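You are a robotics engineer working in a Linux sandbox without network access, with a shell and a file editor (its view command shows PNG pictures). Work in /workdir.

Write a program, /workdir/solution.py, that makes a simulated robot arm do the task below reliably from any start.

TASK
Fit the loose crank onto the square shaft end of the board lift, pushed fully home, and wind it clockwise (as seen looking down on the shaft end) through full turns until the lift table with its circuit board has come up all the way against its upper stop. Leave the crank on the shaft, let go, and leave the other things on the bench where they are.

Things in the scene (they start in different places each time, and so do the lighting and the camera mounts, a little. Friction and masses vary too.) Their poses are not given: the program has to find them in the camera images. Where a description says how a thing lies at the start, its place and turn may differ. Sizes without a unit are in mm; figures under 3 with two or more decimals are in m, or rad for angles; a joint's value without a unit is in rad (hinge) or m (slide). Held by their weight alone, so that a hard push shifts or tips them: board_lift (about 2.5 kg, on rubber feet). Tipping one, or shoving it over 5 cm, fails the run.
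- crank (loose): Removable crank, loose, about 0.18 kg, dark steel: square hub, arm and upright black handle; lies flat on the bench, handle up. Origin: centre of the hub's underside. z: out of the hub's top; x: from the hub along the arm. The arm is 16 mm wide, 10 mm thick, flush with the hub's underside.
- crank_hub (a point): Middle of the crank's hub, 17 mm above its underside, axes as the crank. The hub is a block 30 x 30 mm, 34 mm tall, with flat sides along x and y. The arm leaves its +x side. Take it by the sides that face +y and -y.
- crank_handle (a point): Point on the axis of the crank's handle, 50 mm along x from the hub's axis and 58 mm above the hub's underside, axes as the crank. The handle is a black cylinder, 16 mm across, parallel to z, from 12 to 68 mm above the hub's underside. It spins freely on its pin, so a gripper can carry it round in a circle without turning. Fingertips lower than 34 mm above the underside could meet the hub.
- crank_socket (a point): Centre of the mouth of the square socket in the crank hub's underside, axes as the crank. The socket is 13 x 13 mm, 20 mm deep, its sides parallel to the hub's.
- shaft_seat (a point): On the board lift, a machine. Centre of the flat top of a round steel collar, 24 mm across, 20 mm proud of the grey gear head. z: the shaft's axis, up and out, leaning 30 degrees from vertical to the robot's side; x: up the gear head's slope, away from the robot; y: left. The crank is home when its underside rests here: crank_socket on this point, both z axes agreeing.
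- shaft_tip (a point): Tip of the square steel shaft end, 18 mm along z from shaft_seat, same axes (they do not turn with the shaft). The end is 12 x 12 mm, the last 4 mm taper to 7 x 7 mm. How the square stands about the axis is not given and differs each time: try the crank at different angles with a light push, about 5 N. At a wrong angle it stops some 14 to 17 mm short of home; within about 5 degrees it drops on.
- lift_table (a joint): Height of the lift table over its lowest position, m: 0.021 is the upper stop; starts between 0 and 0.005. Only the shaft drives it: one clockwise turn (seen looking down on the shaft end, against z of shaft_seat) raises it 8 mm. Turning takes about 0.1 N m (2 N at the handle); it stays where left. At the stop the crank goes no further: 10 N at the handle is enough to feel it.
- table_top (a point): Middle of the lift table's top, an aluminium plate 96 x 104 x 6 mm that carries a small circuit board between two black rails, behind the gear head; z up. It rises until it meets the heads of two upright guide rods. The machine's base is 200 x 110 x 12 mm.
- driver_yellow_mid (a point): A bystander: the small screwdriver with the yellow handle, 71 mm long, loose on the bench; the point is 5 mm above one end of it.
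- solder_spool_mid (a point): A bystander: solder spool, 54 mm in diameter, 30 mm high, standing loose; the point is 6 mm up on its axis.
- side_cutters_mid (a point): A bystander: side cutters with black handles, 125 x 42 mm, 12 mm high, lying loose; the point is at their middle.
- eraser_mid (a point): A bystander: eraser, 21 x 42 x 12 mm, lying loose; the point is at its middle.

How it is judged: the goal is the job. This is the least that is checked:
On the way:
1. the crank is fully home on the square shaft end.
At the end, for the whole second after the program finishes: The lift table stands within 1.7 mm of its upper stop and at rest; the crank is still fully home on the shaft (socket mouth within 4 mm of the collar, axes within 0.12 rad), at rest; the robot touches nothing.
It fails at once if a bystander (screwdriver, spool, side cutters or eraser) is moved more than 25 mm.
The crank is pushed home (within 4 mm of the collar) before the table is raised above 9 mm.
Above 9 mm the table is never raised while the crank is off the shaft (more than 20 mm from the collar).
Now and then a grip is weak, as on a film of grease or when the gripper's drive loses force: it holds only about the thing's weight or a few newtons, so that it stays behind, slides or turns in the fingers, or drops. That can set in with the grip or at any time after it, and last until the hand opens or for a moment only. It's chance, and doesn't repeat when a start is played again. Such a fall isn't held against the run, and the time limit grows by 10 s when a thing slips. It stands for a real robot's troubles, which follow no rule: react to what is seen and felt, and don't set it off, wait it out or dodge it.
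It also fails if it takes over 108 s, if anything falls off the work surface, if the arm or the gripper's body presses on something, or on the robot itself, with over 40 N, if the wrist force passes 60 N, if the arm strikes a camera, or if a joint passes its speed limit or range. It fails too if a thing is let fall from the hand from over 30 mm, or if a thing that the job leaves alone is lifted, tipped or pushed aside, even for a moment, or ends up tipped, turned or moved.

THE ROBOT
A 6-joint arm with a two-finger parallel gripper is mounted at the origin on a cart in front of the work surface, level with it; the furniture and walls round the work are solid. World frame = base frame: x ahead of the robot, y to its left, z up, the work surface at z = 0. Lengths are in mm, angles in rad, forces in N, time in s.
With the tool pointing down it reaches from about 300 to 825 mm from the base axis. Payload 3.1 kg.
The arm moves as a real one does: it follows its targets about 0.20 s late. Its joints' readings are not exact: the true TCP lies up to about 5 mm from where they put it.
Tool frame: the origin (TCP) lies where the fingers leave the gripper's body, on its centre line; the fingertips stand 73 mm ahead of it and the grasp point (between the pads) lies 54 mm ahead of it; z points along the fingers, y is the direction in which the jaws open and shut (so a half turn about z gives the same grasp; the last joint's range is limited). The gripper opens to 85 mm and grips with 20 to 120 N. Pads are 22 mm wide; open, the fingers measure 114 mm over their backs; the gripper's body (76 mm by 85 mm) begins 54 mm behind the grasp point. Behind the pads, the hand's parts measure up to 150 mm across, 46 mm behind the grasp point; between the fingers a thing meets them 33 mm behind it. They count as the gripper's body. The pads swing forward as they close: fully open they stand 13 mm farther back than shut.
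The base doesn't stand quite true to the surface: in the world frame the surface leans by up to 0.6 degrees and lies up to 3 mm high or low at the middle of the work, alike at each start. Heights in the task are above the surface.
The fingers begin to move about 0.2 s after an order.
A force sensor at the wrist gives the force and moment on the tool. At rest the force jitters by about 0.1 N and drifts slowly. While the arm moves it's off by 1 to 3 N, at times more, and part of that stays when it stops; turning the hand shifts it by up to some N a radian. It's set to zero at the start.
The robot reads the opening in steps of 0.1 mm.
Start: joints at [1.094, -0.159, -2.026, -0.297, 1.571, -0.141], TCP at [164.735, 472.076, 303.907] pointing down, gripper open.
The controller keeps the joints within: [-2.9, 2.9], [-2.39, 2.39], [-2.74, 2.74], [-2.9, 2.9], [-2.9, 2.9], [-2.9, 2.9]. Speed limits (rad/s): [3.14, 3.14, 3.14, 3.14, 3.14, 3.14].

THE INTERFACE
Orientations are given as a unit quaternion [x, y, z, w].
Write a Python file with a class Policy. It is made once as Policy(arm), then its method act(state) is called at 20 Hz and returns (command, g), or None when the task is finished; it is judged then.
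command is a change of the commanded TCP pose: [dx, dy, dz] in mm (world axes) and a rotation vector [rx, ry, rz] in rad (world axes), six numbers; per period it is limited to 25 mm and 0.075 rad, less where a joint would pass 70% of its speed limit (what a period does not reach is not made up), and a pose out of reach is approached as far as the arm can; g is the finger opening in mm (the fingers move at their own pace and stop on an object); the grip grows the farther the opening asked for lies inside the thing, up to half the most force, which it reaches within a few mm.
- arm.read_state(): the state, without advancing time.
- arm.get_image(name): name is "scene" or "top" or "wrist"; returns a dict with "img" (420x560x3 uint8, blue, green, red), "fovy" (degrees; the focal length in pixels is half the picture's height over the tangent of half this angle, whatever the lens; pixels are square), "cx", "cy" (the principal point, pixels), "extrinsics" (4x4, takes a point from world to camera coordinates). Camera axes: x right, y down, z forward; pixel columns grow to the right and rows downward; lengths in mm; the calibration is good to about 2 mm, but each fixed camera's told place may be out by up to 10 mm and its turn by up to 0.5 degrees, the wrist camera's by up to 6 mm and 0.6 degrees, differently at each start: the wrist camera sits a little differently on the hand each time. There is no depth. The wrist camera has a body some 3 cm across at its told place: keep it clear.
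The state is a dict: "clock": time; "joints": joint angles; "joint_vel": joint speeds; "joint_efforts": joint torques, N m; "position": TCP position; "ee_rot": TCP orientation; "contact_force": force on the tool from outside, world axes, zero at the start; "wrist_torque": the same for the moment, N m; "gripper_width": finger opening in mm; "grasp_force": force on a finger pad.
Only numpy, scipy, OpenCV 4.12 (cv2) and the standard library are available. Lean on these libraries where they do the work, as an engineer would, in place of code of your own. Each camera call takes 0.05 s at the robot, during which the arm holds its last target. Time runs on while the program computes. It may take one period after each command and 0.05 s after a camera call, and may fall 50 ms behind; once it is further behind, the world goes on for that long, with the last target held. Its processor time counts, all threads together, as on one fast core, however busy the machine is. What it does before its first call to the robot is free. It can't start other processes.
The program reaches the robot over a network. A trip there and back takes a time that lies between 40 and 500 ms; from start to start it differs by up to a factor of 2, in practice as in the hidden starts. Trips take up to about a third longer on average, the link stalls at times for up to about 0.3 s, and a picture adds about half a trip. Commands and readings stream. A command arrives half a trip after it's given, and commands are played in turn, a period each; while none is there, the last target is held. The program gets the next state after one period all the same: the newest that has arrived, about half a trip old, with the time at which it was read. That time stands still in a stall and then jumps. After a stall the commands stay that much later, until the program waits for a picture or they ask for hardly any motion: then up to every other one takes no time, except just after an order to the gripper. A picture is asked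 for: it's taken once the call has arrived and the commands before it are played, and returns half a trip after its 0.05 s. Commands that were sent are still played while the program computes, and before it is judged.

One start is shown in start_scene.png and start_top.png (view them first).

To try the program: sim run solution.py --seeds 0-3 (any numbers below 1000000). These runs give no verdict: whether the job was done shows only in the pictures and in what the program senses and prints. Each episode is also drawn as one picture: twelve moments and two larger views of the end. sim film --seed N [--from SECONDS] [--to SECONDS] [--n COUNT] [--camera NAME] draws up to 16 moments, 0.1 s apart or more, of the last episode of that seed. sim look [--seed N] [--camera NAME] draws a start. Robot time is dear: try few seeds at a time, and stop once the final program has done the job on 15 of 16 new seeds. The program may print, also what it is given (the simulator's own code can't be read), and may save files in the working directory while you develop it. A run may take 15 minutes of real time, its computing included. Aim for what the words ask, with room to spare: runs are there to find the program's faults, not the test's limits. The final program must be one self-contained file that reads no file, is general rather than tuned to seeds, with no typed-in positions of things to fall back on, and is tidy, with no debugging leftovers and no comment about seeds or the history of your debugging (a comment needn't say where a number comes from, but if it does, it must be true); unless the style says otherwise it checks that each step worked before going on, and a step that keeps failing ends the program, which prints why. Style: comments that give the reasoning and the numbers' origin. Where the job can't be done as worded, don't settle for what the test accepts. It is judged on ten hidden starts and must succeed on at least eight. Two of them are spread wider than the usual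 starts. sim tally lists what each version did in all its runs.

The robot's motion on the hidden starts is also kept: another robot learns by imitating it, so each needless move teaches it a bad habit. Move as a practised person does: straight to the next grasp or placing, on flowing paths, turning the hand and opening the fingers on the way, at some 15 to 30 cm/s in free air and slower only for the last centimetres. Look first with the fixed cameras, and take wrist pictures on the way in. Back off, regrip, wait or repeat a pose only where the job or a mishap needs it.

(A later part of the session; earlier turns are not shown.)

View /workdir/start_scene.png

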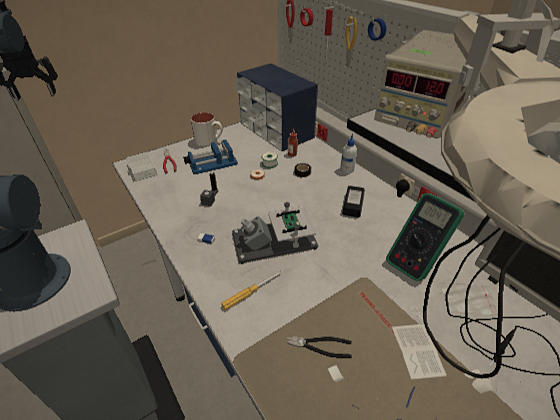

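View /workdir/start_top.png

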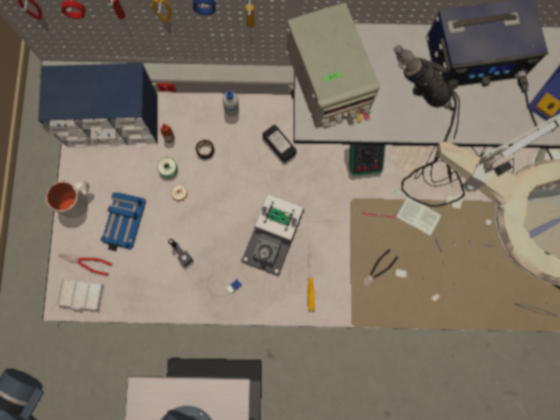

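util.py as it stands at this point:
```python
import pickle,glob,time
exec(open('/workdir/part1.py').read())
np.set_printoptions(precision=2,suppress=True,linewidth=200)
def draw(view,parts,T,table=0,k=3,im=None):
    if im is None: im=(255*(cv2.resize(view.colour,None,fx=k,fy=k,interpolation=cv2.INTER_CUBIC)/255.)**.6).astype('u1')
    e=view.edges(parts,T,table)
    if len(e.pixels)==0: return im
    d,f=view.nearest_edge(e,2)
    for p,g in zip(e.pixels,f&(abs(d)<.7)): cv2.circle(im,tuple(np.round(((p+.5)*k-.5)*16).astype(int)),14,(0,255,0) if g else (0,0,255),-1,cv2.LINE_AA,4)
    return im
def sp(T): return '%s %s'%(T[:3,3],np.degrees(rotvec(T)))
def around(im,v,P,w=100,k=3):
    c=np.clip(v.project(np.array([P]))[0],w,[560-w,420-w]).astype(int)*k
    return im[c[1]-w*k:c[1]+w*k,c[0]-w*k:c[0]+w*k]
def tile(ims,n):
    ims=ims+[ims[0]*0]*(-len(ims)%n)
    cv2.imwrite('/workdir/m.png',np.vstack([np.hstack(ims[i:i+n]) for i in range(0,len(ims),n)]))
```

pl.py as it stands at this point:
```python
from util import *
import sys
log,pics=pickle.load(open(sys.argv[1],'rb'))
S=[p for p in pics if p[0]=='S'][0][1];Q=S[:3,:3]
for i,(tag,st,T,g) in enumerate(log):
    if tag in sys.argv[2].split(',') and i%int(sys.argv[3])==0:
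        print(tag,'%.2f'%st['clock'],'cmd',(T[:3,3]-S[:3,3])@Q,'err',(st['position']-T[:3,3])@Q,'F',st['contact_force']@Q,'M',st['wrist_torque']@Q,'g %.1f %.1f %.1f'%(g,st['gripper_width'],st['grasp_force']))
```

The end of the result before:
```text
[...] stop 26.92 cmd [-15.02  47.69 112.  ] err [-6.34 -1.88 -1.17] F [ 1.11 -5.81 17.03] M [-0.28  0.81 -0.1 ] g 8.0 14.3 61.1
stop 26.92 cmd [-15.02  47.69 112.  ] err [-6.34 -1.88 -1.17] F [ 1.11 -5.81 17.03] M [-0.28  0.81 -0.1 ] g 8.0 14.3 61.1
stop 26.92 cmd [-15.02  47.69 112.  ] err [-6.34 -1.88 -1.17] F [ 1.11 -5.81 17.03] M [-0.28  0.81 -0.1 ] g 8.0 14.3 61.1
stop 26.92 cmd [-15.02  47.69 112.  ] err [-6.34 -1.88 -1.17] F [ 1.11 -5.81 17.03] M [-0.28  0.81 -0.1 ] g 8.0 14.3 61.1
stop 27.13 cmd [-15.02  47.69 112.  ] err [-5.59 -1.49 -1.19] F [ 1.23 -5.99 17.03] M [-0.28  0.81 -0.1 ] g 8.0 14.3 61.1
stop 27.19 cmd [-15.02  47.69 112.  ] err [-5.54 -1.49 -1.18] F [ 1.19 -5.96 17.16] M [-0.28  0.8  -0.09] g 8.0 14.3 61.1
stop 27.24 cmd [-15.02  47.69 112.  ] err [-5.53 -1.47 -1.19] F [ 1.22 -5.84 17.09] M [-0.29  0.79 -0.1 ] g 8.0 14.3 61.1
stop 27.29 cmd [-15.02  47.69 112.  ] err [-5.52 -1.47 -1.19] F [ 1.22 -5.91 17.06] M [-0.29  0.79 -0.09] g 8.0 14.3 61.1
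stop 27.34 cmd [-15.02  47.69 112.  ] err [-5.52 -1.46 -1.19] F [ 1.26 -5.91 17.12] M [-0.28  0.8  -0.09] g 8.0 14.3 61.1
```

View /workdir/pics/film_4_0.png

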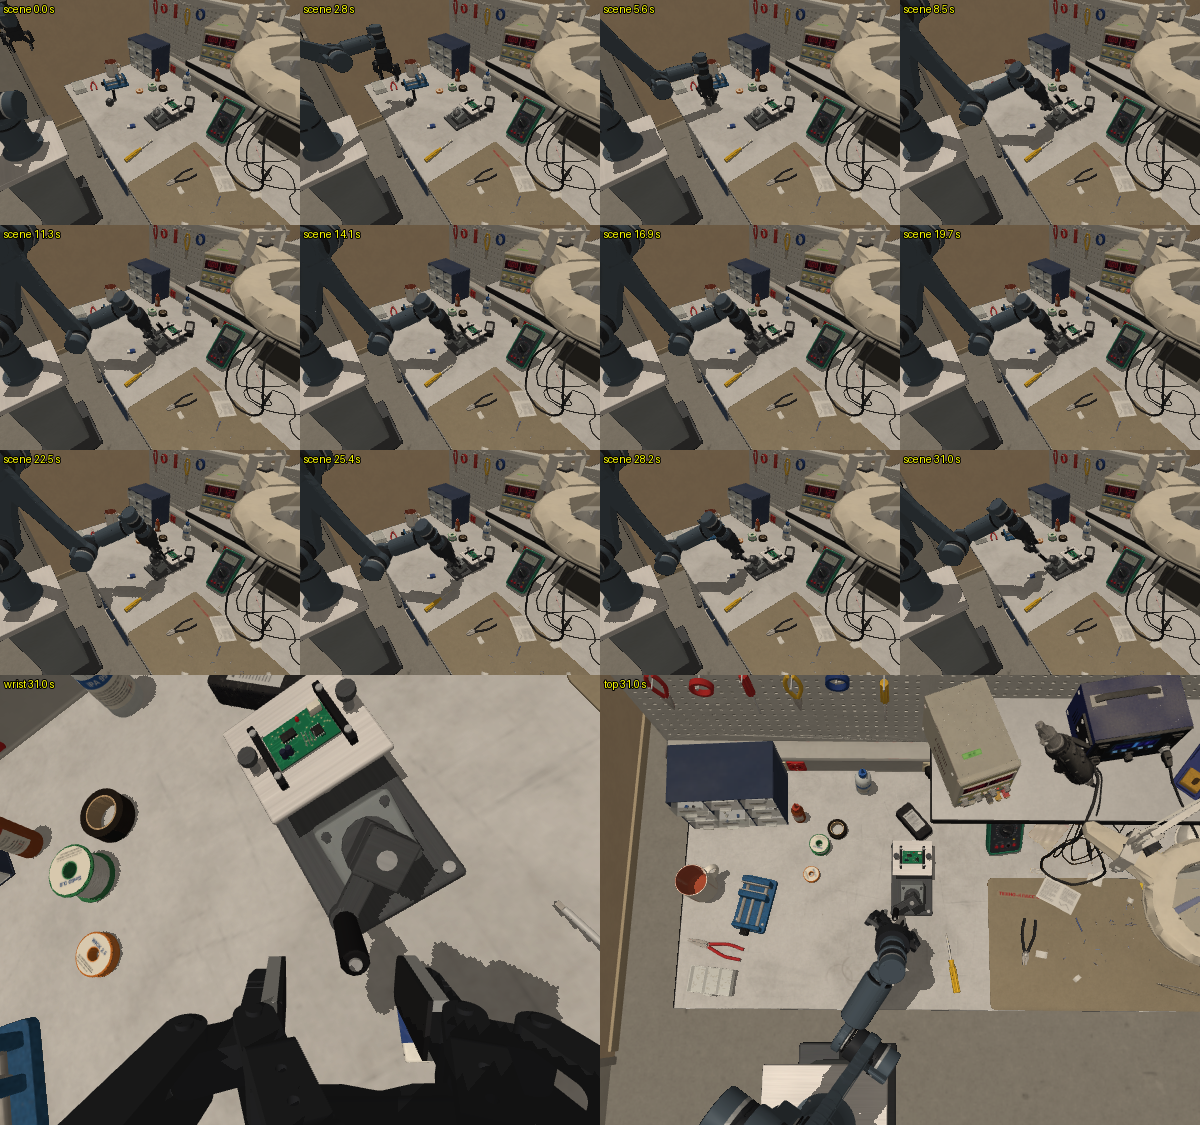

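```bash
cd /workdir; export OMP_NUM_THREADS=1 OPENBLAS_NUM_THREADS=1; cat > kin.py <<'E'
from util import *
from scipy.optimize import least_squares
log,pics=pickle.load(open('data/survey0.pkl','rb'))
log2,_=pickle.load(open('data/exp_0.pkl','rb'))
sts=[l[0] for l in log[::6]]+[l[1] for l in log2[::6]]
def H(st): return pose(st['position'],Rotation.from_quat(st['ee_rot']).as_rotvec())
Q=np.array([s['joints'] for s in sts]);Hs=np.array([H(s) for s in sts])
def fk(x,Q):
    T=np.tile(np.eye(4),(len(Q),1,1))
    for j in range(6):
        w=x[6*j:6*j+3];w=w/np.linalg.norm(w);p=x[6*j+3:6*j+6]
        A=np.tile(np.eye(4),(len(Q),1,1));A[:,:3,:3]=Rotation.from_rotvec(Q[:,j:j+1]*w).as_matrix();A[:,:3,3]=p-A[:,:3,:3]@p;T=T@A
    return T@pose(x[36:39],x[39:42])
def res(x):
    T=fk(x,Q);return np.r_[(T[:,:3,3]-Hs[:,:3,3]).ravel(),300*(T[:,:3,:3]-Hs[:,:3,:3]).ravel(),1e-4*x]
best=None;rng=np.random.default_rng(0)
for k in range(25):
    x=rng.normal(size=42);x[:3]=[0,0,1];x[6:9]=[0,1,0];x[12:15]=[0,-1,0];x[18:21]=[0,1,0]
    o=least_squares(res,x,max_nfev=80,x_scale='jac')
    if best is None or o.cost<best.cost:best=o
    if o.cost<1:break
print(best.cost);x=best.x
for j in range(6):print(x[6*j:6*j+3]/np.linalg.norm(x[6*j:6*j+3]),x[6*j+3:6*j+6])
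print(pose(x[36:39],x[39:42]));np.save('kin.npy',x)
E
python3 kin.py
```

```text
0.019199813984869373
[ 0. -0.  1.] [-0. -0.  0.]
[-0.  1.  0.] [  0.    -0.   234.23]
[ 0. -1. -0.] [  0.     0.   572.28]
[-0.  1.  0.] [  0.     0.   928.63]
[-0. -0.  1.] [-0.   70.29  0.  ]
[ 0. -1. -0.] [  -0.     -0.   1136.28]
[[   0.     -1.      0.     -0.  ]
 [  -0.     -0.     -1.    -89.62]
 [   1.      0.     -0.   1136.28]
 [   0.      0.      0.      1.  ]]
```

```bash
cd /workdir; export OMP_NUM_THREADS=1 OPENBLAS_NUM_THREADS=1; python3 -c "import matplotlib" ; cat > kin2.py <<'E'
from util import *
import sys
from scipy.optimize import least_squares
x=np.load('kin.npy')
def fk(q,jac=False):
    T=np.eye(4);ax=[]
    for j in range(6):
        w=x[6*j:6*j+3];w=w/np.linalg.norm(w);p=x[6*j+3:6*j+6];ax.append((T[:3,:3]@w,apply(T,p)))
        T=T@pose(p)@pose(rotvec=q[j]*w)@pose(-p)
    T=T@pose(x[36:39],x[39:42])
    if jac: return T,np.array([np.r_[np.cross(w,T[:3,3]-p),w] for w,p in ax]).T
    return T
def ik(T,q):
    for _ in range(6):
        A,J=fk(q,True);q=q+np.linalg.solve(J,np.r_[T[:3,3]-A[:3,3],rotvec(T@inv(A))])
    return q
if __name__=='__main__':
  log,pics=pickle.load(open(sys.argv[1],'rb'))
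  for i,(tag,st,T,g) in enumerate(log):
    if tag in sys.argv[2].split(',') and i%int(sys.argv[3])==0:
        qc=ik(log[i-9][2],st['joints'])
        print(tag,'%.2f'%st['clock'],'e mrad',(1000*(st['joints']-qc)).round(1),'v',st['joint_vel'].round(2),'tau',st['joint_efforts'].round(1))
E
python3 kin2.py data/exp_0.pkl hold,lat,wind,stop 2
```

```text
hold 15.56 e mrad [-0.5 -0.8  0.2 -1.2  0.2  0. ] v [ 0.    0.    0.   -0.01 -0.    0.  ] tau [  4.3 -13.2  17.1  -6.6  -0.5   0.9]
hold 15.66 e mrad [-0.7 -1.  -0.1 -1.6  0.3  0. ] v [ 0.    0.    0.   -0.01 -0.    0.  ] tau [  4.2 -12.6  17.4  -6.3  -0.5   0.9]
hold 15.76 e mrad [-0.8 -1.3 -0.4 -2.   0.5  0. ] v [-0.    0.    0.   -0.01  0.    0.  ] tau [  4.3 -12.1  17.9  -6.   -0.5   1. ]
hold 15.85 e mrad [-1.  -1.7 -0.7 -2.3  0.6  0.1] v [ 0.    0.    0.   -0.01 -0.    0.  ] tau [  4.3 -11.7  18.2  -5.8  -0.5   0.9]
hold 15.96 e mrad [-1.1 -2.1 -1.1 -2.4  0.6  0. ] v [-0.  0. -0. -0. -0.  0.] tau [  4.3 -11.5  18.4  -5.6  -0.6   0.9]
hold 16.05 e mrad [-1.1 -2.  -1.1 -2.5  0.7  0. ] v [-0.  0. -0.  0. -0.  0.] tau [  4.3 -11.4  18.5  -5.6  -0.6   0.8]
hold 16.15 e mrad [-1.1 -2.  -1.1 -2.6  0.7  0. ] v [-0. -0.  0. -0. -0. -0.] tau [  4.3 -11.3  18.6  -5.6  -0.6   0.8]
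hold 16.26 e mrad [-1.1 -2.  -1.1 -2.7  0.7  0.1] v [-0. -0.  0. -0.  0.  0.] tau [  4.3 -11.4  18.6  -5.6  -0.6   0.9]
hold 16.36 e mrad [-1.1 -2.  -1.1 -2.7  0.7  0.1] v [-0.  0. -0.  0. -0. -0.] tau [  4.3 -11.3  18.6  -5.6  -0.6   0.9]
hold 16.40 e mrad [-1.1 -2.  -1.1 -2.7  0.7  0.1] v [-0. -0. -0.  0.  0.  0.] tau [  4.3 -11.3  18.5  -5.6  -0.6   0.9]
lat 16.56 e mrad [-1.1 -2.  -1.1 -2.7  0.7  0.1] v [-0. -0.  0.  0.  0.  0.] tau [  4.4 -11.3  18.6  -5.7  -0.6   0.9]
lat 17.02 e mrad [-1.1 -2.  -1.1 -2.7  0.7  0.1] v [-0. -0.  0. -0.  0.  0.] tau [  4.3 -11.3  18.5  -5.6  -0.6   0.9]
lat 17.12 e mrad [-1.1 -2.  -1.1 -2.7  0.7  0.1] v [ 0.  0. -0.  0.  0. -0.] tau [  4.3 -11.3  18.5  -5.6  -0.6   0.8]
lat 17.22 e mrad [-1.1 -2.  -1.1 -2.7  0.7  0.1] v [ 0. -0.  0.  0. -0. -0.] tau [  4.  -14.2  19.2  -4.8  -0.6   0.9]
lat 17.32 e mrad [-1.1 -2.  -1.1 -2.7  0.7  0.1] v [-0. -0. -0.  0.  0. -0.] tau [  3.8 -15.7  19.7  -3.8  -0.5   0.8]
lat 17.42 e mrad [-0.8  0.1 -2.  -5.7  0.5  0.4] v [ 0.  0. -0.  0. -0.  0.] tau [  3.8 -16.1  19.9  -3.4  -0.5   0.8]
lat 17.52 e mrad [-0.8  0.1 -2.  -5.7  0.5  0.4] v [-0.  0. -0. -0. -0.  0.] tau [  3.8 -16.2  19.9  -3.3  -0.5   0.8]
lat 17.62 e mrad [-0.8  0.1 -1.9 -5.7  0.5  0.4] v [ 0.    0.    0.01  0.   -0.   -0.  ] tau [  3.8 -16.3  19.   -3.2  -0.5   0.8]
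lat 17.71 e mrad [-0.8  0.1 -1.8 -5.6  0.5  0.4] v [-0.  0.  0. -0.  0.  0.] tau [  3.8 -16.3  19.5  -3.2  -0.6   0.7]
lat 17.81 e mrad [-0.8  0.1 -1.8 -5.6  0.5  0.4] v [-0.  0. -0.  0. -0.  0.] tau [  3.8 -16.3  19.5  -3.1  -0.5   0.8]
lat 17.92 e mrad [-0.8  0.2 -1.8 -5.6  0.5  0.4] v [ 0.  0.  0.  0. -0. -0.] tau [  3.8 -16.1  18.5  -3.5  -0.6   0.7]
lat 18.02 e mrad [-0.8  0.1 -1.8 -5.6  0.5  0.4] v [ 0. -0. -0. -0.  0.  0.] tau [  3.9 -15.4  15.4  -4.9  -0.5   0.7]
lat 18.12 e mrad [-0.9 -0.3  1.9 -1.4  0.5  0.3] v [ 0.  0.  0.  0. -0.  0.] tau [  3.9 -15.3  14.1  -6.   -0.6   0.7]
lat 18.22 e mrad [-0.9 -0.3  1.9 -1.4  0.5  0.3] v [-0. -0.  0.  0. -0. -0.] tau [  3.9 -15.2  13.6  -6.3  -0.6   0.8]
lat 18.31 e mrad [-0.9 -0.3  1.9 -1.5  0.5  0.3] v [-0. -0. -0.  0. -0.  0.] tau [  3.9 -15.2  13.4  -6.4  -0.5   0.8]
lat 18.42 e mrad [-0.9 -0.3  1.9 -1.4  0.5  0.3] v [-0. -0. -0. -0.  0.  0.] tau [  3.9 -15.2  13.3  -6.5  -0.6   0.8]
lat 18.51 e mrad [-0.9 -0.3  1.9 -1.4  0.5  0.3] v [-0.  0.  0.  0.  0. -0.] tau [  3.9 -15.2  13.2  -6.5  -0.5   0.8]
lat 18.62 e mrad [-0.8 -0.2  1.9 -1.8  0.5  0.3] v [-0. -0. -0. -0.  0.  0.] tau [  3.9 -15.2  13.2  -6.2  -0.5   0.8]
lat 18.72 e mrad [-0.9 -0.2  1.8 -1.8  0.5  0.3] v [ 0.  0. -0. -0. -0.  0.] tau [  2.6 -15.1  14.6  -5.6  -0.5   0.6]
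lat 18.82 e mrad [-0.8 -0.2  1.8 -1.8  0.5  0.3] v [ 0.  0. -0.  0. -0.  0.] tau [  2.  -14.9  15.5  -5.   -0.4   0.5]
lat 18.92 e mrad [ 0.5 -0.3  0.1 -3.8 -0.1  1.6] v [ 0.  0.  0. -0. -0. -0.] tau [  1.9 -14.9  15.9  -4.7  -0.3   0.4]
lat 19.01 e mrad [ 0.5 -0.3  0.1 -3.8 -0.1  1.6] v [-0. -0. -0.  0.  0.  0.] tau [  1.9 -14.9  16.1  -4.6  -0.3   0.3]
lat 19.11 e mrad [ 0.5 -0.3  0.1 -3.8 -0.1  1.6] v [ 0.  0.  0.  0. -0. -0.] tau [  1.8 -15.   16.1  -4.5  -0.3   0.3]
lat 19.22 e mrad [ 0.5 -0.3  0.1 -3.8 -0.1  1.6] v [-0.  0. -0. -0.  0.  0.] tau [  1.7 -14.9  16.2  -4.5  -0.3   0.2]
lat 19.32 e mrad [ 0.5 -0.3  0.1 -3.8 -0.1  1.6] v [-0.  0.  0. -0. -0.  0.] tau [  1.8 -14.9  16.2  -4.5  -0.3   0.2]
lat 19.41 e mrad [ 0.5 -0.4  0.1 -3.8 -0.1  1.6] v [ 0.  0. -0. -0. -0.  0.] tau [  2.3 -15.   16.1  -4.5  -0.4   0.3]
lat 19.51 e mrad [ 0.5 -0.3  0.1 -3.8 -0.1  1.6] v [-0.  0. -0. -0. -0.  0.] tau [  5.  -16.2  16.4  -4.5  -0.5   0.6]
lat 19.62 e mrad [-2.1  0.4 -0.1 -4.   1.  -0.9] v [ 0.  0. -0.  0.  0.  0.] tau [  4.3 -16.4  16.4  -4.4  -0.7   1. ]
lat 19.72 e mrad [-2.1  0.4 -0.1 -4.   1.  -0.9] v [-0. -0. -0.  0.  0. -0.] tau [  4.3 -16.6  16.5  -4.4  -0.7   1.2]
lat 19.82 e mrad [-2.2  0.4 -0.1 -4.   1.  -0.1] v [ 0.  0. -0.  0.  0.  0.] tau [  4.3 -16.6  16.5  -4.4  -0.8   0.9]
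lat 19.92 e mrad [-2.2  0.4 -0.1 -4.   1.  -0. ] v [-0.  0. -0.  0. -0.  0.] tau [  4.3 -16.6  16.6  -4.4  -0.8   0.9]
lat 20.02 e mrad [-2.2  0.4 -0.1 -4.   1.   0. ] v [-0. -0.  0. -0.  0.  0.] tau [  4.3 -16.7  16.6  -4.3  -0.7   0.9]
lat 20.12 e mrad [-2.2  0.4 -0.1 -4.   1.   0. ] v [ 0. -0.  0.  0.  0.  0.] tau [  4.3 -16.6  16.6  -4.3  -0.8   0.9]
lat 20.22 e mrad [-2.2  0.4 -0.1 -4.   1.   0. ] v [-0. -0. -0. -0.  0. -0.] tau [  3.  -16.1  16.5  -4.4  -0.7   0.8]
lat 20.32 e mrad [-2.2  0.3 -0.1 -4.   1.   0. ] v [ 0. -0.  0. -0.  0.  0.] tau [  2.4 -15.9  16.4  -4.4  -0.6   0.6]
lat 20.42 e mrad [-0.8  0.  -0.  -3.9  0.4  1.3] v [-0.  0.  0. -0. -0. -0.] tau [  2.4 -15.9  16.4  -4.4  -0.5   0.5]
lat 20.51 e mrad [-0.8  0.  -0.  -3.9  0.4  1.3] v [-0.  0. -0.  0. -0. -0.] tau [  2.3 -15.8  16.3  -4.4  -0.5   0.4]
lat 20.61 e mrad [-0.8  0.  -0.  -3.9  0.4  1.3] v [-0.  0. -0.  0. -0.  0.] tau [  2.3 -15.8  16.4  -4.4  -0.5   0.4]
wind 24.04 e mrad [-0.1  0.  -0.2 -0.1 -0.  -0.2] v [ 0.  0.  0.  0. -0. -0.] tau [ -4.1 -33.5  21.3  -1.7   1.   -0. ]
wind 24.13 e mrad [-0.1  0.1  0.1  0.  -0.  -0.2] v [0. 0. 0. 0. 0. 0.] tau [ -4.1 -33.5  20.3  -1.7   1.   -0.1]
wind 24.24 e mrad [-0.1  0.1  0.1  0.1 -0.1 -0.2] v [ 0. -0.  0.  0.  0. -0.] tau [ -4.3 -33.4  20.6  -1.6   1.   -0.1]
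wind 24.34 e mrad [-0.1  0.1  0.1  0.   0.  -0.2] v [-0.01 -0.   -0.   -0.   -0.   -0.  ] tau [ -4.7 -32.9  20.4  -1.7   1.2  -0.2]
wind 24.43 e mrad [-1.3  0.1  0.1  0.1  0.5  0.2] v [-0.02  0.   -0.   -0.    0.02 -0.  ] tau [ -4.4 -31.5  19.8  -1.9   1.1  -0.8]
wind 24.54 e mrad [-2.1 -0.3  0.2  0.5  1.2 -1.2] v [-0.03  0.   -0.    0.    0.02 -0.04] tau [ -4.8 -28.4  18.   -2.4   1.   -0.9]
wind 24.64 e mrad [-1.9 -1.   0.6  1.3  2.  -2. ] v [-0.05  0.   -0.01  0.    0.03 -0.05] tau [ -6.2 -24.2  14.7  -3.7   0.9  -0.9]
wind 24.74 e mrad [-1.5 -2.1  1.7  2.8  9.7 -2.6] v [-0.05 -0.01 -0.01  0.02  0.01 -0.07] tau [ -7.6 -19.2   9.9  -5.8   0.6  -0.9]
wind 24.83 e mrad [-0.4 -3.7  2.1  4.8 10.3 -2.2] v [-0.08  0.01 -0.03 -0.    0.04 -0.08] tau [ -8.1 -17.4   9.9  -8.2   0.4  -0.9]
wind 24.93 e mrad [-0.6 -4.3  2.1  5.7 10.5 -2.3] v [-0.1   0.01 -0.07 -0.06  0.04 -0.09] tau [ -7.7 -17.1   8.7  -9.2   0.4  -1. ]
wind 25.03 e mrad [-0.6 -4.7  1.5  4.2 10.5 -2.4] v [-0.11  0.02 -0.1  -0.09  0.04 -0.1 ] tau [ -7.7 -16.6   7.9  -8.8   0.4  -0.9]
wind 25.14 e mrad [-2.  -4.  -1.6 -1.3  7.6 -3.4] v [-0.13  0.03 -0.16 -0.16  0.02 -0.11] tau [ -7.1 -15.7   6.7  -8.2   0.4  -0.8]
wind 25.24 e mrad [-2.9 -3.2 -4.4 -5.8  5.1 -3. ] v [-0.13  0.02 -0.2  -0.19  0.03 -0.11] tau [ -6.  -14.5   5.5  -7.5   0.5  -0.9]
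wind 25.34 e mrad [-3.  -2.5 -6.5 -8.9  3.1 -2.1] v [-0.11  0.02 -0.24 -0.22  0.03 -0.1 ] tau [ -5.  -13.2   4.5  -6.9   0.6  -0.9]
wind 25.44 e mrad [-2.2 -1.9 -7.  -9.8  1.4 -0.6] v [-0.08  0.02 -0.26 -0.24  0.02 -0.07] tau [ -4.2 -12.3   3.7  -6.4   0.7  -0.9]
wind 25.53 e mrad [-0.7 -1.3 -5.1 -7.6 -0.3  1.1] v [-0.05  0.02 -0.28 -0.26  0.01 -0.04] tau [ -3.7 -12.1   3.4  -6.4   0.8  -0.9]
wind 25.64 e mrad [-0.2 -0.6 -7.3 -9.6 -0.6  2.1] v [-0.01  0.01 -0.27 -0.28  0.01 -0.01] tau [ -3.7 -11.7   3.1  -6.2   0.8  -0.9]
wind 25.73 e mrad [-0.2 -0.5 -4.3 -6.8 -0.1  2.1] v [ 0.01  0.01 -0.26 -0.28  0.01 -0.  ] tau [  4.  -11.2   2.6  -6.1   0.5  -0.4]
wind 25.83 e mrad [-0.4 -0.4 -3.4 -5.6  1.   0.5] v [ 0.05  0.01 -0.25 -0.27 -0.01  0.08] tau [  4.4 -11.    2.3  -6.1  -0.7   0.9]
wind 25.93 e mrad [-0.4 -0.5 -2.2 -4.3  0.2  2.5] v [ 0.11  0.   -0.21 -0.25 -0.07  0.11] tau [  4.4 -10.6   1.9  -5.9  -0.8   0.9]
wind 26.03 e mrad [-0.5 -0.5 -0.8 -2.8 -1.7  3.7] v [ 0.13 -0.   -0.17 -0.21 -0.06  0.14] tau [  4.4 -12.5   1.4  -5.7  -0.7   0.9]
wind 26.14 e mrad [-1.3  0.3 -0.1 -2.6 -2.9  5.9] v [ 0.17 -0.   -0.12 -0.17 -0.14  0.17] tau [  6.5 -18.9   0.7  -5.3  -0.8   1. ]
wind 26.24 e mrad [  0.2   2.    1.5  -1.9 -10.5   6.2] v [ 0.19 -0.02 -0.08 -0.11 -0.11  0.19] tau [  7.5 -25.7   1.1  -4.   -0.3   1. ]
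wind 26.34 e mrad [ -0.4   2.2   1.9   0.3 -12.3   5.8] v [ 0.21 -0.05 -0.03 -0.03 -0.1   0.19] tau [  8.1 -24.4   3.1  -4.    0.1   0.9]
stop 26.44 e mrad [ -0.9   2.2   1.6   1.6 -11.8   5.1] v [ 0.22 -0.06  0.01 -0.   -0.07  0.19] tau [  7.2 -24.8   8.4  -2.5   0.1   0.9]
stop 26.54 e mrad [ -1.2   2.6  -1.1  -1.1 -11.1   4.1] v [ 0.2  -0.07  0.07  0.1  -0.09  0.19] tau [  6.5 -25.2  14.3   0.6  -0.    0.9]
stop 26.63 e mrad [-3.2  3.3 -3.1 -1.7 -8.9  1.4] v [ 0.19 -0.07  0.12  0.14 -0.06  0.16] tau [  5.2 -24.1  16.2   0.6  -0.3   0.9]
stop 26.74 e mrad [-6.   4.8 -8.  -7.4 -6.2 -2.5] v [ 0.09 -0.03  0.07  0.08 -0.04  0.08] tau [  4.  -23.7  15.8   0.5  -0.5   0.9]
stop 26.84 e mrad [ -8.    6.1 -12.4 -12.7  -5.4  -4.3] v [ 0.04 -0.01  0.03  0.04 -0.02  0.04] tau [  4.4 -24.1  15.6   0.5  -0.3   0.9]
stop 26.92 e mrad [ -6.1   5.4 -10.7 -10.7  -6.4  -2.4] v [ 0.02 -0.01  0.02  0.02 -0.01  0.02] tau [  4.6 -24.3  15.7   0.5  -0.4   0.9]
stop 26.92 e mrad [ -6.1   5.4 -10.7 -10.7  -6.4  -2.4] v [ 0.02 -0.01  0.02  0.02 -0.01  0.02] tau [  4.6 -24.3  15.7   0.5  -0.4   0.9]
stop 27.13 e mrad [-4.5  4.8 -9.3 -9.1 -7.2 -0.8] v [ 0. -0.  0.  0. -0.  0.] tau [  4.7 -24.4  15.7   0.6  -0.4   0.9]
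stop 27.24 e mrad [-4.4  4.7 -9.1 -8.9 -7.3 -0.6] v [ 0. -0.  0.  0.  0.  0.] tau [  4.8 -24.4  15.8   0.6  -0.4   1. ]
stop 27.34 e mrad [-4.4  4.7 -9.1 -8.9 -7.3 -0.6] v [ 0. -0. -0. -0.  0. -0.] tau [  4.7 -24.4  15.7   0.6  -0.4   0.9]
Traceback (most recent call last):
  File "<string>", line 1, in <module>
    import matplotlib
ModuleNotFoundError: No module named 'matplotlib'
```

```bash
cd /workdir; export OMP_NUM_THREADS=1 OPENBLAS_NUM_THREADS=1; python3 pl.py data/exp_0.pkl open2,open 1; python3 kin2.py data/exp_0.pkl open2,open,close 2;  python3 kin2.py data/exp_0.pkl insert 8; python3 - <<'E'
from util import *
log,pics=pickle.load(open('data/exp_0.pkl','rb'))
ims=[cv2.putText(p[1]['img'].copy(),p[0],(5,20),0,0.7,(0,0,255),2) for p in pics if p[0] in('crank','lift','pre','handle','stop','end')]
tile(ims,3)
E
```

View /workdir/m.png

```text
open 20.66 cmd [ 0.2  -0.28 77.06] err [ 0.52 -0.45  0.87] F [-2.67 -3.59 16.76] M [ 0.74  1.89 -0.12] g 45.0 29.1 65.3
open 20.72 cmd [ 0.2  -0.28 77.06] err [ 0.51 -0.46  0.87] F [-2.61 -3.6  16.83] M [ 0.74  1.89 -0.11] g 45.0 29.1 65.3
open 20.77 cmd [ 0.2  -0.28 77.06] err [ 0.52 -0.46  0.87] F [-2.61 -3.58 16.82] M [ 0.74  1.89 -0.11] g 45.0 29.1 65.3
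open 20.82 cmd [ 0.2  -0.28 77.06] err [ 0.51 -0.46  0.87] F [-2.57 -3.59 16.76] M [ 0.73  1.88 -0.12] g 45.0 29.1 65.3
open 20.87 cmd [ 0.2  -0.28 77.06] err [ 0.51 -0.46  0.87] F [-2.66 -3.55 16.75] M [ 0.74  1.89 -0.12] g 45.0 29.1 65.3
open 20.91 cmd [ 0.2  -0.28 77.06] err [ 0.51 -0.47  0.87] F [-2.62 -3.55 16.76] M [ 0.74  1.88 -0.12] g 45.0 29.1 65.3
open 20.97 cmd [ 0.2  -0.28 77.06] err [ 0.51 -0.46  0.87] F [-2.63 -3.6  16.72] M [ 0.74  1.87 -0.12] g 45.0 29.1 65.3
open 21.02 cmd [ 0.2  -0.28 77.06] err [ 0.51 -0.45  0.87] F [-2.65 -3.55 16.85] M [ 0.74  1.88 -0.12] g 45.0 29.1 65.3
open 21.07 cmd [ 0.2  -0.28 77.06] err [ 0.5  -0.47  0.69] F [ 4.32 -8.79  1.11] M [-0.3   0.26 -0.09] g 45.0 30.5 0.0
open 21.11 cmd [ 0.2  -0.28 77.06] err [ 0.49 -0.4   0.59] F [ 4.78 -8.15  1.21] M [-0.25  0.23 -0.09] g 45.0 36.3 0.0
open 21.17 cmd [ 0.2  -0.28 77.06] err [ 0.82 -0.52  0.78] F [ 5.59 -8.7   1.51] M [-0.28  0.17 -0.09] g 45.0 44.2 0.0
open 21.22 cmd [ 0.2  -0.28 77.06] err [ 0.67 -0.47  0.63] F [ 5.31 -8.82  0.74] M [-0.29  0.2  -0.1 ] g 45.0 45.0 0.0
open2 27.39 cmd [-15.02  47.69 112.  ] err [-5.52 -1.46 -1.19] F [ 1.12 -5.88 17.04] M [-0.29  0.8  -0.1 ] g 45.0 14.3 61.1
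open2 27.77 cmd [-15.02  47.69 112.  ] err [-5.52 -1.46 -1.2 ] F [ 1.25 -5.86 17.06] M [-0.28  0.82 -0.1 ] g 45.0 14.3 61.1
open2 27.82 cmd [-15.02  47.69 112.  ] err [-5.51 -1.46 -1.2 ] F [ 1.24 -5.91 17.08] M [-0.28  0.8  -0.1 ] g 45.0 14.3 61.1
open2 27.87 cmd [-15.02  47.69 112.  ] err [-5.51 -1.46 -1.19] F [ 1.17 -5.99 17.12] M [-0.28  0.81 -0.09] g 45.0 14.3 61.1
open2 27.92 cmd [-15.02  47.69 112.  ] err [-5.51 -1.46 -1.19] F [ 1.21 -5.94 17.13] M [-0.29  0.81 -0.1 ] g 45.0 14.3 61.1
open2 27.96 cmd [-15.02  47.69 112.  ] err [-5.51 -1.46 -1.19] F [ 1.12 -5.95 17.03] M [-0.28  0.8  -0.11] g 45.0 14.3 61.1
open2 28.01 cmd [-15.02  47.69 112.  ] err [-5.5  -1.46 -1.19] F [ 1.17 -6.05 17.1 ] M [-0.27  0.8  -0.11] g 45.0 14.3 61.1
open2 28.07 cmd [-15.02  47.69 112.  ] err [-5.52 -1.45 -1.2 ] F [ 1.19 -5.99 17.04] M [-0.29  0.8  -0.09] g 45.0 14.3 61.1
open2 28.11 cmd [-15.02  47.69 112.  ] err [-5.53 -1.4  -1.29] F [ 2.41 -6.86 11.65] M [-0.07  0.76 -0.1 ] g 45.0 15.6 10.4
open2 28.16 cmd [-15.02  47.69 112.  ] err [-6.8  -1.11 -2.7 ] F [ 3.45 -8.84 -1.28] M [-0.33  0.34 -0.1 ] g 45.0 22.6 0.2
open2 28.22 cmd [-15.02  47.69 112.  ] err [-5.72 -1.27 -2.23] F [ 5.47 -8.94  1.41] M [-0.33  0.14 -0.11] g 45.0 31.3 0.0
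open2 28.27 cmd [-15.02  47.69 112.  ] err [-5.23 -1.06 -2.4 ] F [ 4.81 -9.01  0.49] M [-0.32  0.18 -0.09] g 45.0 38.7 0.0
open2 28.32 cmd [-15.02  47.69 112.76] err [-4.55 -0.86 -3.11] F [ 5.17 -8.91  0.58] M [-0.32  0.16 -0.09] g 45.0 44.6 0.0
open2 28.37 cmd [-15.02  47.69 114.92] err [-3.64 -0.61 -4.89] F [ 5.46 -8.77  0.88] M [-0.31  0.14 -0.1 ] g 45.0 45.0 0.0
open2 28.41 cmd [-15.02  47.69 118.24] err [-2.93 -0.49 -7.87] F [ 5.42 -9.23  0.94] M [-0.31  0.15 -0.1 ] g 45.0 45.0 0.0
open2 28.42 cmd [-15.02  47.69 122.52] err [ -2.81  -0.47 -12.09] F [ 5.29 -9.04  1.12] M [-0.31  0.16 -0.09] g 45.0 45.0 0.0
open2 28.42 cmd [-15.02  47.69 127.56] err [ -2.81  -0.47 -17.12] F [ 5.29 -9.04  1.12] M [-0.31  0.16 -0.09] g 45.0 45.0 0.0
open2 28.42 cmd [-15.02  47.69 133.12] err [ -2.81  -0.47 -22.69] F [ 5.29 -9.04  1.12] M [-0.31  0.16 -0.09] g 45.0 45.0 0.0
open2 28.42 cmd [-15.02  47.69 139.  ] err [ -2.81  -0.47 -28.57] F [ 5.29 -9.04  1.12] M [-0.31  0.16 -0.09] g 45.0 45.0 0.0
open2 28.42 cmd [-15.02  47.69 145.  ] err [ -2.81  -0.47 -34.56] F [ 5.29 -9.04  1.12] M [-0.31  0.16 -0.09] g 45.0 45.0 0.0
open2 28.72 cmd [-15.02  47.69 150.88] err [ -0.42  -0.03 -38.64] F [ 5.55 -8.76  0.62] M [-0.31  0.16 -0.1 ] g 45.0 45.0 0.0
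open2 28.77 cmd [-15.02  47.69 156.44] err [ -0.25  -0.01 -44.01] F [ 5.4  -9.    0.71] M [-0.31  0.16 -0.09] g 45.0 45.0 0.0
open2 28.82 cmd [-15.02  47.69 161.48] err [ -0.13   0.01 -48.9 ] F [ 5.4  -9.    0.58] M [-0.31  0.17 -0.1 ] g 45.0 45.0 0.0
open2 28.87 cmd [-15.02  47.69 165.76] err [  0.     0.02 -52.96] F [ 5.02 -8.87  0.44] M [-0.32  0.17 -0.1 ] g 45.0 45.0 0.0
open2 28.92 cmd [-15.02  47.69 169.08] err [  0.75   0.02 -55.3 ] F [ 5.1  -9.    0.13] M [-0.31  0.19 -0.1 ] g 45.0 45.0 0.0
open2 28.97 cmd [-15.02  47.69 171.24] err [  2.24   0.01 -55.37] F [ 6.53 -8.79  0.4 ] M [-0.34  0.14 -0.1 ] g 45.0 45.0 0.0
open2 29.02 cmd [-15.02  47.69 172.  ] err [  2.97   0.55 -53.33] F [ 6.32 -8.69  0.69] M [-0.3   0.14 -0.1 ] g 45.0 45.0 0.0
close 4.52 e mrad [ -1.5  20.1   4.7 -19.5  -0.9  -1.5] v [ 0.    0.48 -0.08 -0.53  0.01 -0.  ] tau [ 3.9 -7.9  6.5 -7.4  0.7 -0.3]
close 4.62 e mrad [ -1.5  14.9   6.1 -12.5  -1.   -1.5] v [-0.    0.43 -0.04 -0.45  0.01 -0.  ] tau [ 4.  -9.2  6.1 -7.4  0.7 -0.4]
close 4.72 e mrad [-1.5  6.6  6.5 -3.5 -1.1 -1.4] v [-0.    0.31 -0.02 -0.31  0.01 -0.  ] tau [  3.8 -10.3   5.8  -7.4   0.7  -0.4]
close 4.82 e mrad [-1.4 -3.5  5.2  5.7 -0.9 -1.2] v [ 0.    0.15 -0.03 -0.16  0.01 -0.  ] tau [  4.6 -10.4   5.4  -7.5   0.8  -0.2]
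close 4.91 e mrad [-1.3 -6.6  3.4  7.5 -0.7 -1.1] v [ 0.01  0.06 -0.02 -0.07 -0.    0.  ] tau [ 4.2 -9.7  5.1 -7.3  0.8 -0.1]
close 5.01 e mrad [-0.6 -2.6  2.   2.8 -0.7 -1.1] v [ 0.01  0.02 -0.01 -0.03 -0.   -0.  ] tau [ 4.1 -9.4  4.9 -7.3  0.9  0.1]
close 5.12 e mrad [-0.1 -1.3  1.5  0.1 -0.5 -1.2] v [ 0.    0.02 -0.03 -0.13 -0.01  0.  ] tau [ 3.9 -8.9  3.9 -7.   0.8  0.3]
close 5.22 e mrad [ 0.1 -1.1  1.6 -0.2 -1.  -1.1] v [ 0.  0.  0. -0. -0. -0.] tau [ 3.8 -7.6  2.9 -6.9  0.8  0.5]
close 5.32 e mrad [ 0.1 -1.   1.2 -1.1 -1.  -1.1] v [ 0.    0.   -0.   -0.01 -0.    0.  ] tau [ 3.8 -7.2  3.3 -6.1  0.9  0.6]
close 5.41 e mrad [ 0.1 -0.9  1.1 -1.4 -1.  -1.1] v [-0.  0. -0. -0.  0. -0.] tau [ 3.9 -7.   3.  -5.9  0.9  0.7]
open 20.72 e mrad [-0.8  0.  -0.  -3.9  0.4  1.3] v [ 0. -0. -0.  0.  0. -0.] tau [  2.3 -15.8  16.4  -4.4  -0.5   0.4]
open 20.82 e mrad [-0.8  0.  -0.  -3.9  0.4  1.3] v [ 0.  0. -0. -0.  0. -0.] tau [  2.3 -15.7  16.4  -4.5  -0.5   0.4]
open 20.91 e mrad [-0.8  0.   0.  -3.9  0.4  1.3] v [ 0. -0. -0. -0.  0. -0.] tau [  2.3 -15.7  16.4  -4.4  -0.5   0.4]
open 21.02 e mrad [-0.8  0.  -0.  -3.9  0.4  1.3] v [-0.  0.  0.  0.  0.  0.] tau [  2.3 -15.8  16.3  -4.4  -0.5   0.4]
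open 21.11 e mrad [-0.6  0.6  0.4 -3.5  0.3  1.3] v [ 0.   -0.02 -0.01 -0.01 -0.01 -0.  ] tau [  2.3 -15.8  15.9  -4.3  -0.5   0.4]
open 21.22 e mrad [-0.5  0.6  0.9 -3.5  0.3  1.3] v [ 0.   -0.01  0.   -0.01  0.   -0.  ] tau [  2.6 -16.3  14.9  -3.   -0.6   0.2]
open2 27.77 e mrad [-4.3  4.7 -9.1 -8.8 -7.4 -0.6] v [ 0.  0.  0. -0. -0.  0.] tau [  4.8 -24.4  15.8   0.6  -0.3   0.9]
open2 27.87 e mrad [-4.3  4.7 -9.1 -8.8 -7.4 -0.6] v [ 0.  0.  0. -0.  0. -0.] tau [  4.8 -24.4  15.8   0.5  -0.4   0.9]
open2 27.96 e mrad [-4.3  4.7 -9.1 -8.8 -7.4 -0.5] v [-0. -0.  0. -0. -0. -0.] tau [  4.8 -24.4  15.7   0.6  -0.4   0.9]
open2 28.07 e mrad [-4.3  4.7 -9.1 -8.8 -7.3 -0.5] v [ 0.  0.  0. -0.  0.  0.] tau [  4.8 -24.4  15.7   0.6  -0.3   0.9]
open2 28.16 e mrad [-4.1  6.1 -9.5 -4.5 -7.2 -0.6] v [-0.01 -0.01 -0.02  0.04  0.   -0.  ] tau [  5.2 -25.4  16.5  -2.6  -0.2   0.9]
open2 28.27 e mrad [-2.9  5.6 -6.5 -3.3 -7.1 -0.6] v [ 0.01 -0.    0.02  0.02  0.01  0.  ] tau [  3.8 -31.3  16.3  -1.8   1.1   1.1]
open2 28.37 e mrad [-1.6  4.6 -4.1 -2.1 -4.8 -0.6] v [ 0.01 -0.02  0.02  0.01  0.02 -0.  ] tau [  3.8 -30.9  15.9  -1.6   1.    1.1]
open2 28.42 e mrad [-1.2  3.7 -3.1 -1.7 -3.9 -0.6] v [ 0.01 -0.02  0.02  0.01  0.02 -0.  ] tau [  3.9 -30.7  15.8  -1.7   1.1   1.1]
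open2 28.42 e mrad [-1.2  3.7 -3.1 -1.7 -3.9 -0.6] v [ 0.01 -0.02  0.02  0.01  0.02 -0.  ] tau [  3.9 -30.7  15.8  -1.7   1.1   1.1]
open2 28.42 e mrad [-1.2  3.7 -3.1 -1.7 -3.9 -0.6] v [ 0.01 -0.02  0.02  0.01  0.02 -0.  ] tau [  3.9 -30.7  15.8  -1.7   1.1   1.1]
open2 28.77 e mrad [ 0.2  1.2  0.  -0.9 -0.9  0.6] v [-0.   -0.01  0.    0.01  0.    0.  ] tau [  3.7 -30.6  15.6  -1.6   1.1   0.7]
open2 28.87 e mrad [  3.6  23.1   9.6 -14.2  -2.1   3.8] v [-0.   -0.04 -0.    0.04  0.01 -0.  ] tau [  2.4 -32.4  13.1  -1.8   1.1   0.5]
open2 28.97 e mrad [  9.4  52.6  25.2 -33.1  -3.7   9.3] v [-0.   -0.19 -0.03  0.11  0.02  0.  ] tau [ -3.4 -33.    2.9  -1.7   1.1  -0.4]
insert 9.35 e mrad [-2.4 -0.9 -0.3  1.6  1.2 -0. ] v [ 0.01  0.01  0.   -0.01 -0.01  0.  ] tau [  3.9 -14.6  18.2  -8.   -0.4   0.9]
insert 9.76 e mrad [ 0.1  0.7  0.4 -0.3  0.1  0.1] v [ 0.    0.01  0.01 -0.01 -0.    0.  ] tau [  3.9 -14.4  18.2  -7.9  -0.5   0.9]
insert 10.15 e mrad [ 0.  -0.  -0.   0.1  0.  -0. ] v [ 0.    0.02  0.01 -0.01 -0.    0.  ] tau [  3.9 -14.6  18.1  -8.   -0.4   0.8]
insert 10.55 e mrad [-0.  -0.1 -0.   0.   0.  -0. ] v [ 0.    0.02  0.01 -0.01 -0.    0.  ] tau [  3.9 -14.8  18.1  -8.   -0.4   0.9]
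insert 10.96 e mrad [ 0.   0.1  0.  -0.1 -0.   0. ] v [ 0.    0.02  0.01 -0.01 -0.    0.  ] tau [  3.9 -14.9  18.   -7.9  -0.4   0.9]
insert 11.35 e mrad [-0.  -0.1 -0.   0.   0.  -0. ] v [ 0.    0.02  0.01 -0.01 -0.    0.  ] tau [  3.9 -15.   17.9  -8.   -0.4   0.9]
insert 11.76 e mrad [ 0.   0.1  0.1 -0.1 -0.   0. ] v [ 0.    0.02  0.01 -0.01 -0.    0.  ] tau [  3.9 -15.1  17.8  -7.9  -0.4   0.9]
insert 12.16 e mrad [ 0.   0.1  0.  -0.1 -0.   0. ] v [ 0.    0.02  0.01 -0.01 -0.    0.  ] tau [  3.9 -15.2  17.7  -8.   -0.5   0.9]
insert 12.55 e mrad [-0.  -0.1 -0.   0.   0.   0. ] v [ 0.    0.02  0.01 -0.01 -0.    0.  ] tau [  3.9 -15.3  17.7  -8.   -0.4   0.9]
insert 12.96 e mrad [ 0.   0.1  0.  -0.1  0.   0. ] v [ 0.    0.02  0.01 -0.01 -0.    0.  ] tau [  3.9 -15.4  17.6  -8.   -0.4   0.9]
insert 13.36 e mrad [ 0.   0.1  0.  -0.1  0.   0. ] v [ 0.    0.02  0.01 -0.01 -0.    0.  ] tau [  3.9 -15.5  17.6  -8.   -0.4   0.9]
insert 13.76 e mrad [-0.   0.  -0.  -0.1  0.   0. ] v [ 0.    0.01  0.   -0.   -0.    0.  ] tau [  3.9 -15.5  17.5  -8.   -0.4   0.9]
insert 14.15 e mrad [-0. -0. -0. -0.  0.  0.] v [ 0.    0.01  0.   -0.    0.    0.  ] tau [  3.8 -15.6  17.5  -8.   -0.5   0.9]
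insert 14.56 e mrad [ 0.   0.1  0.  -0.   0.  -0. ] v [ 0.    0.01  0.   -0.   -0.    0.  ] tau [  3.9 -15.6  17.5  -8.   -0.5   0.9]
insert 14.96 e mrad [ 0.   0.1 -0.  -0.1 -0.   0. ] v [ 0.    0.01  0.   -0.   -0.    0.  ] tau [  3.9 -15.7  17.5  -8.   -0.5   0.9]
insert 15.36 e mrad [-0.2 -0.4  0.1 -0.7 -0.   0. ] v [ 0.    0.01  0.   -0.01 -0.    0.  ] tau [  4.2 -14.7  17.2  -7.3  -0.4   0.9]
```

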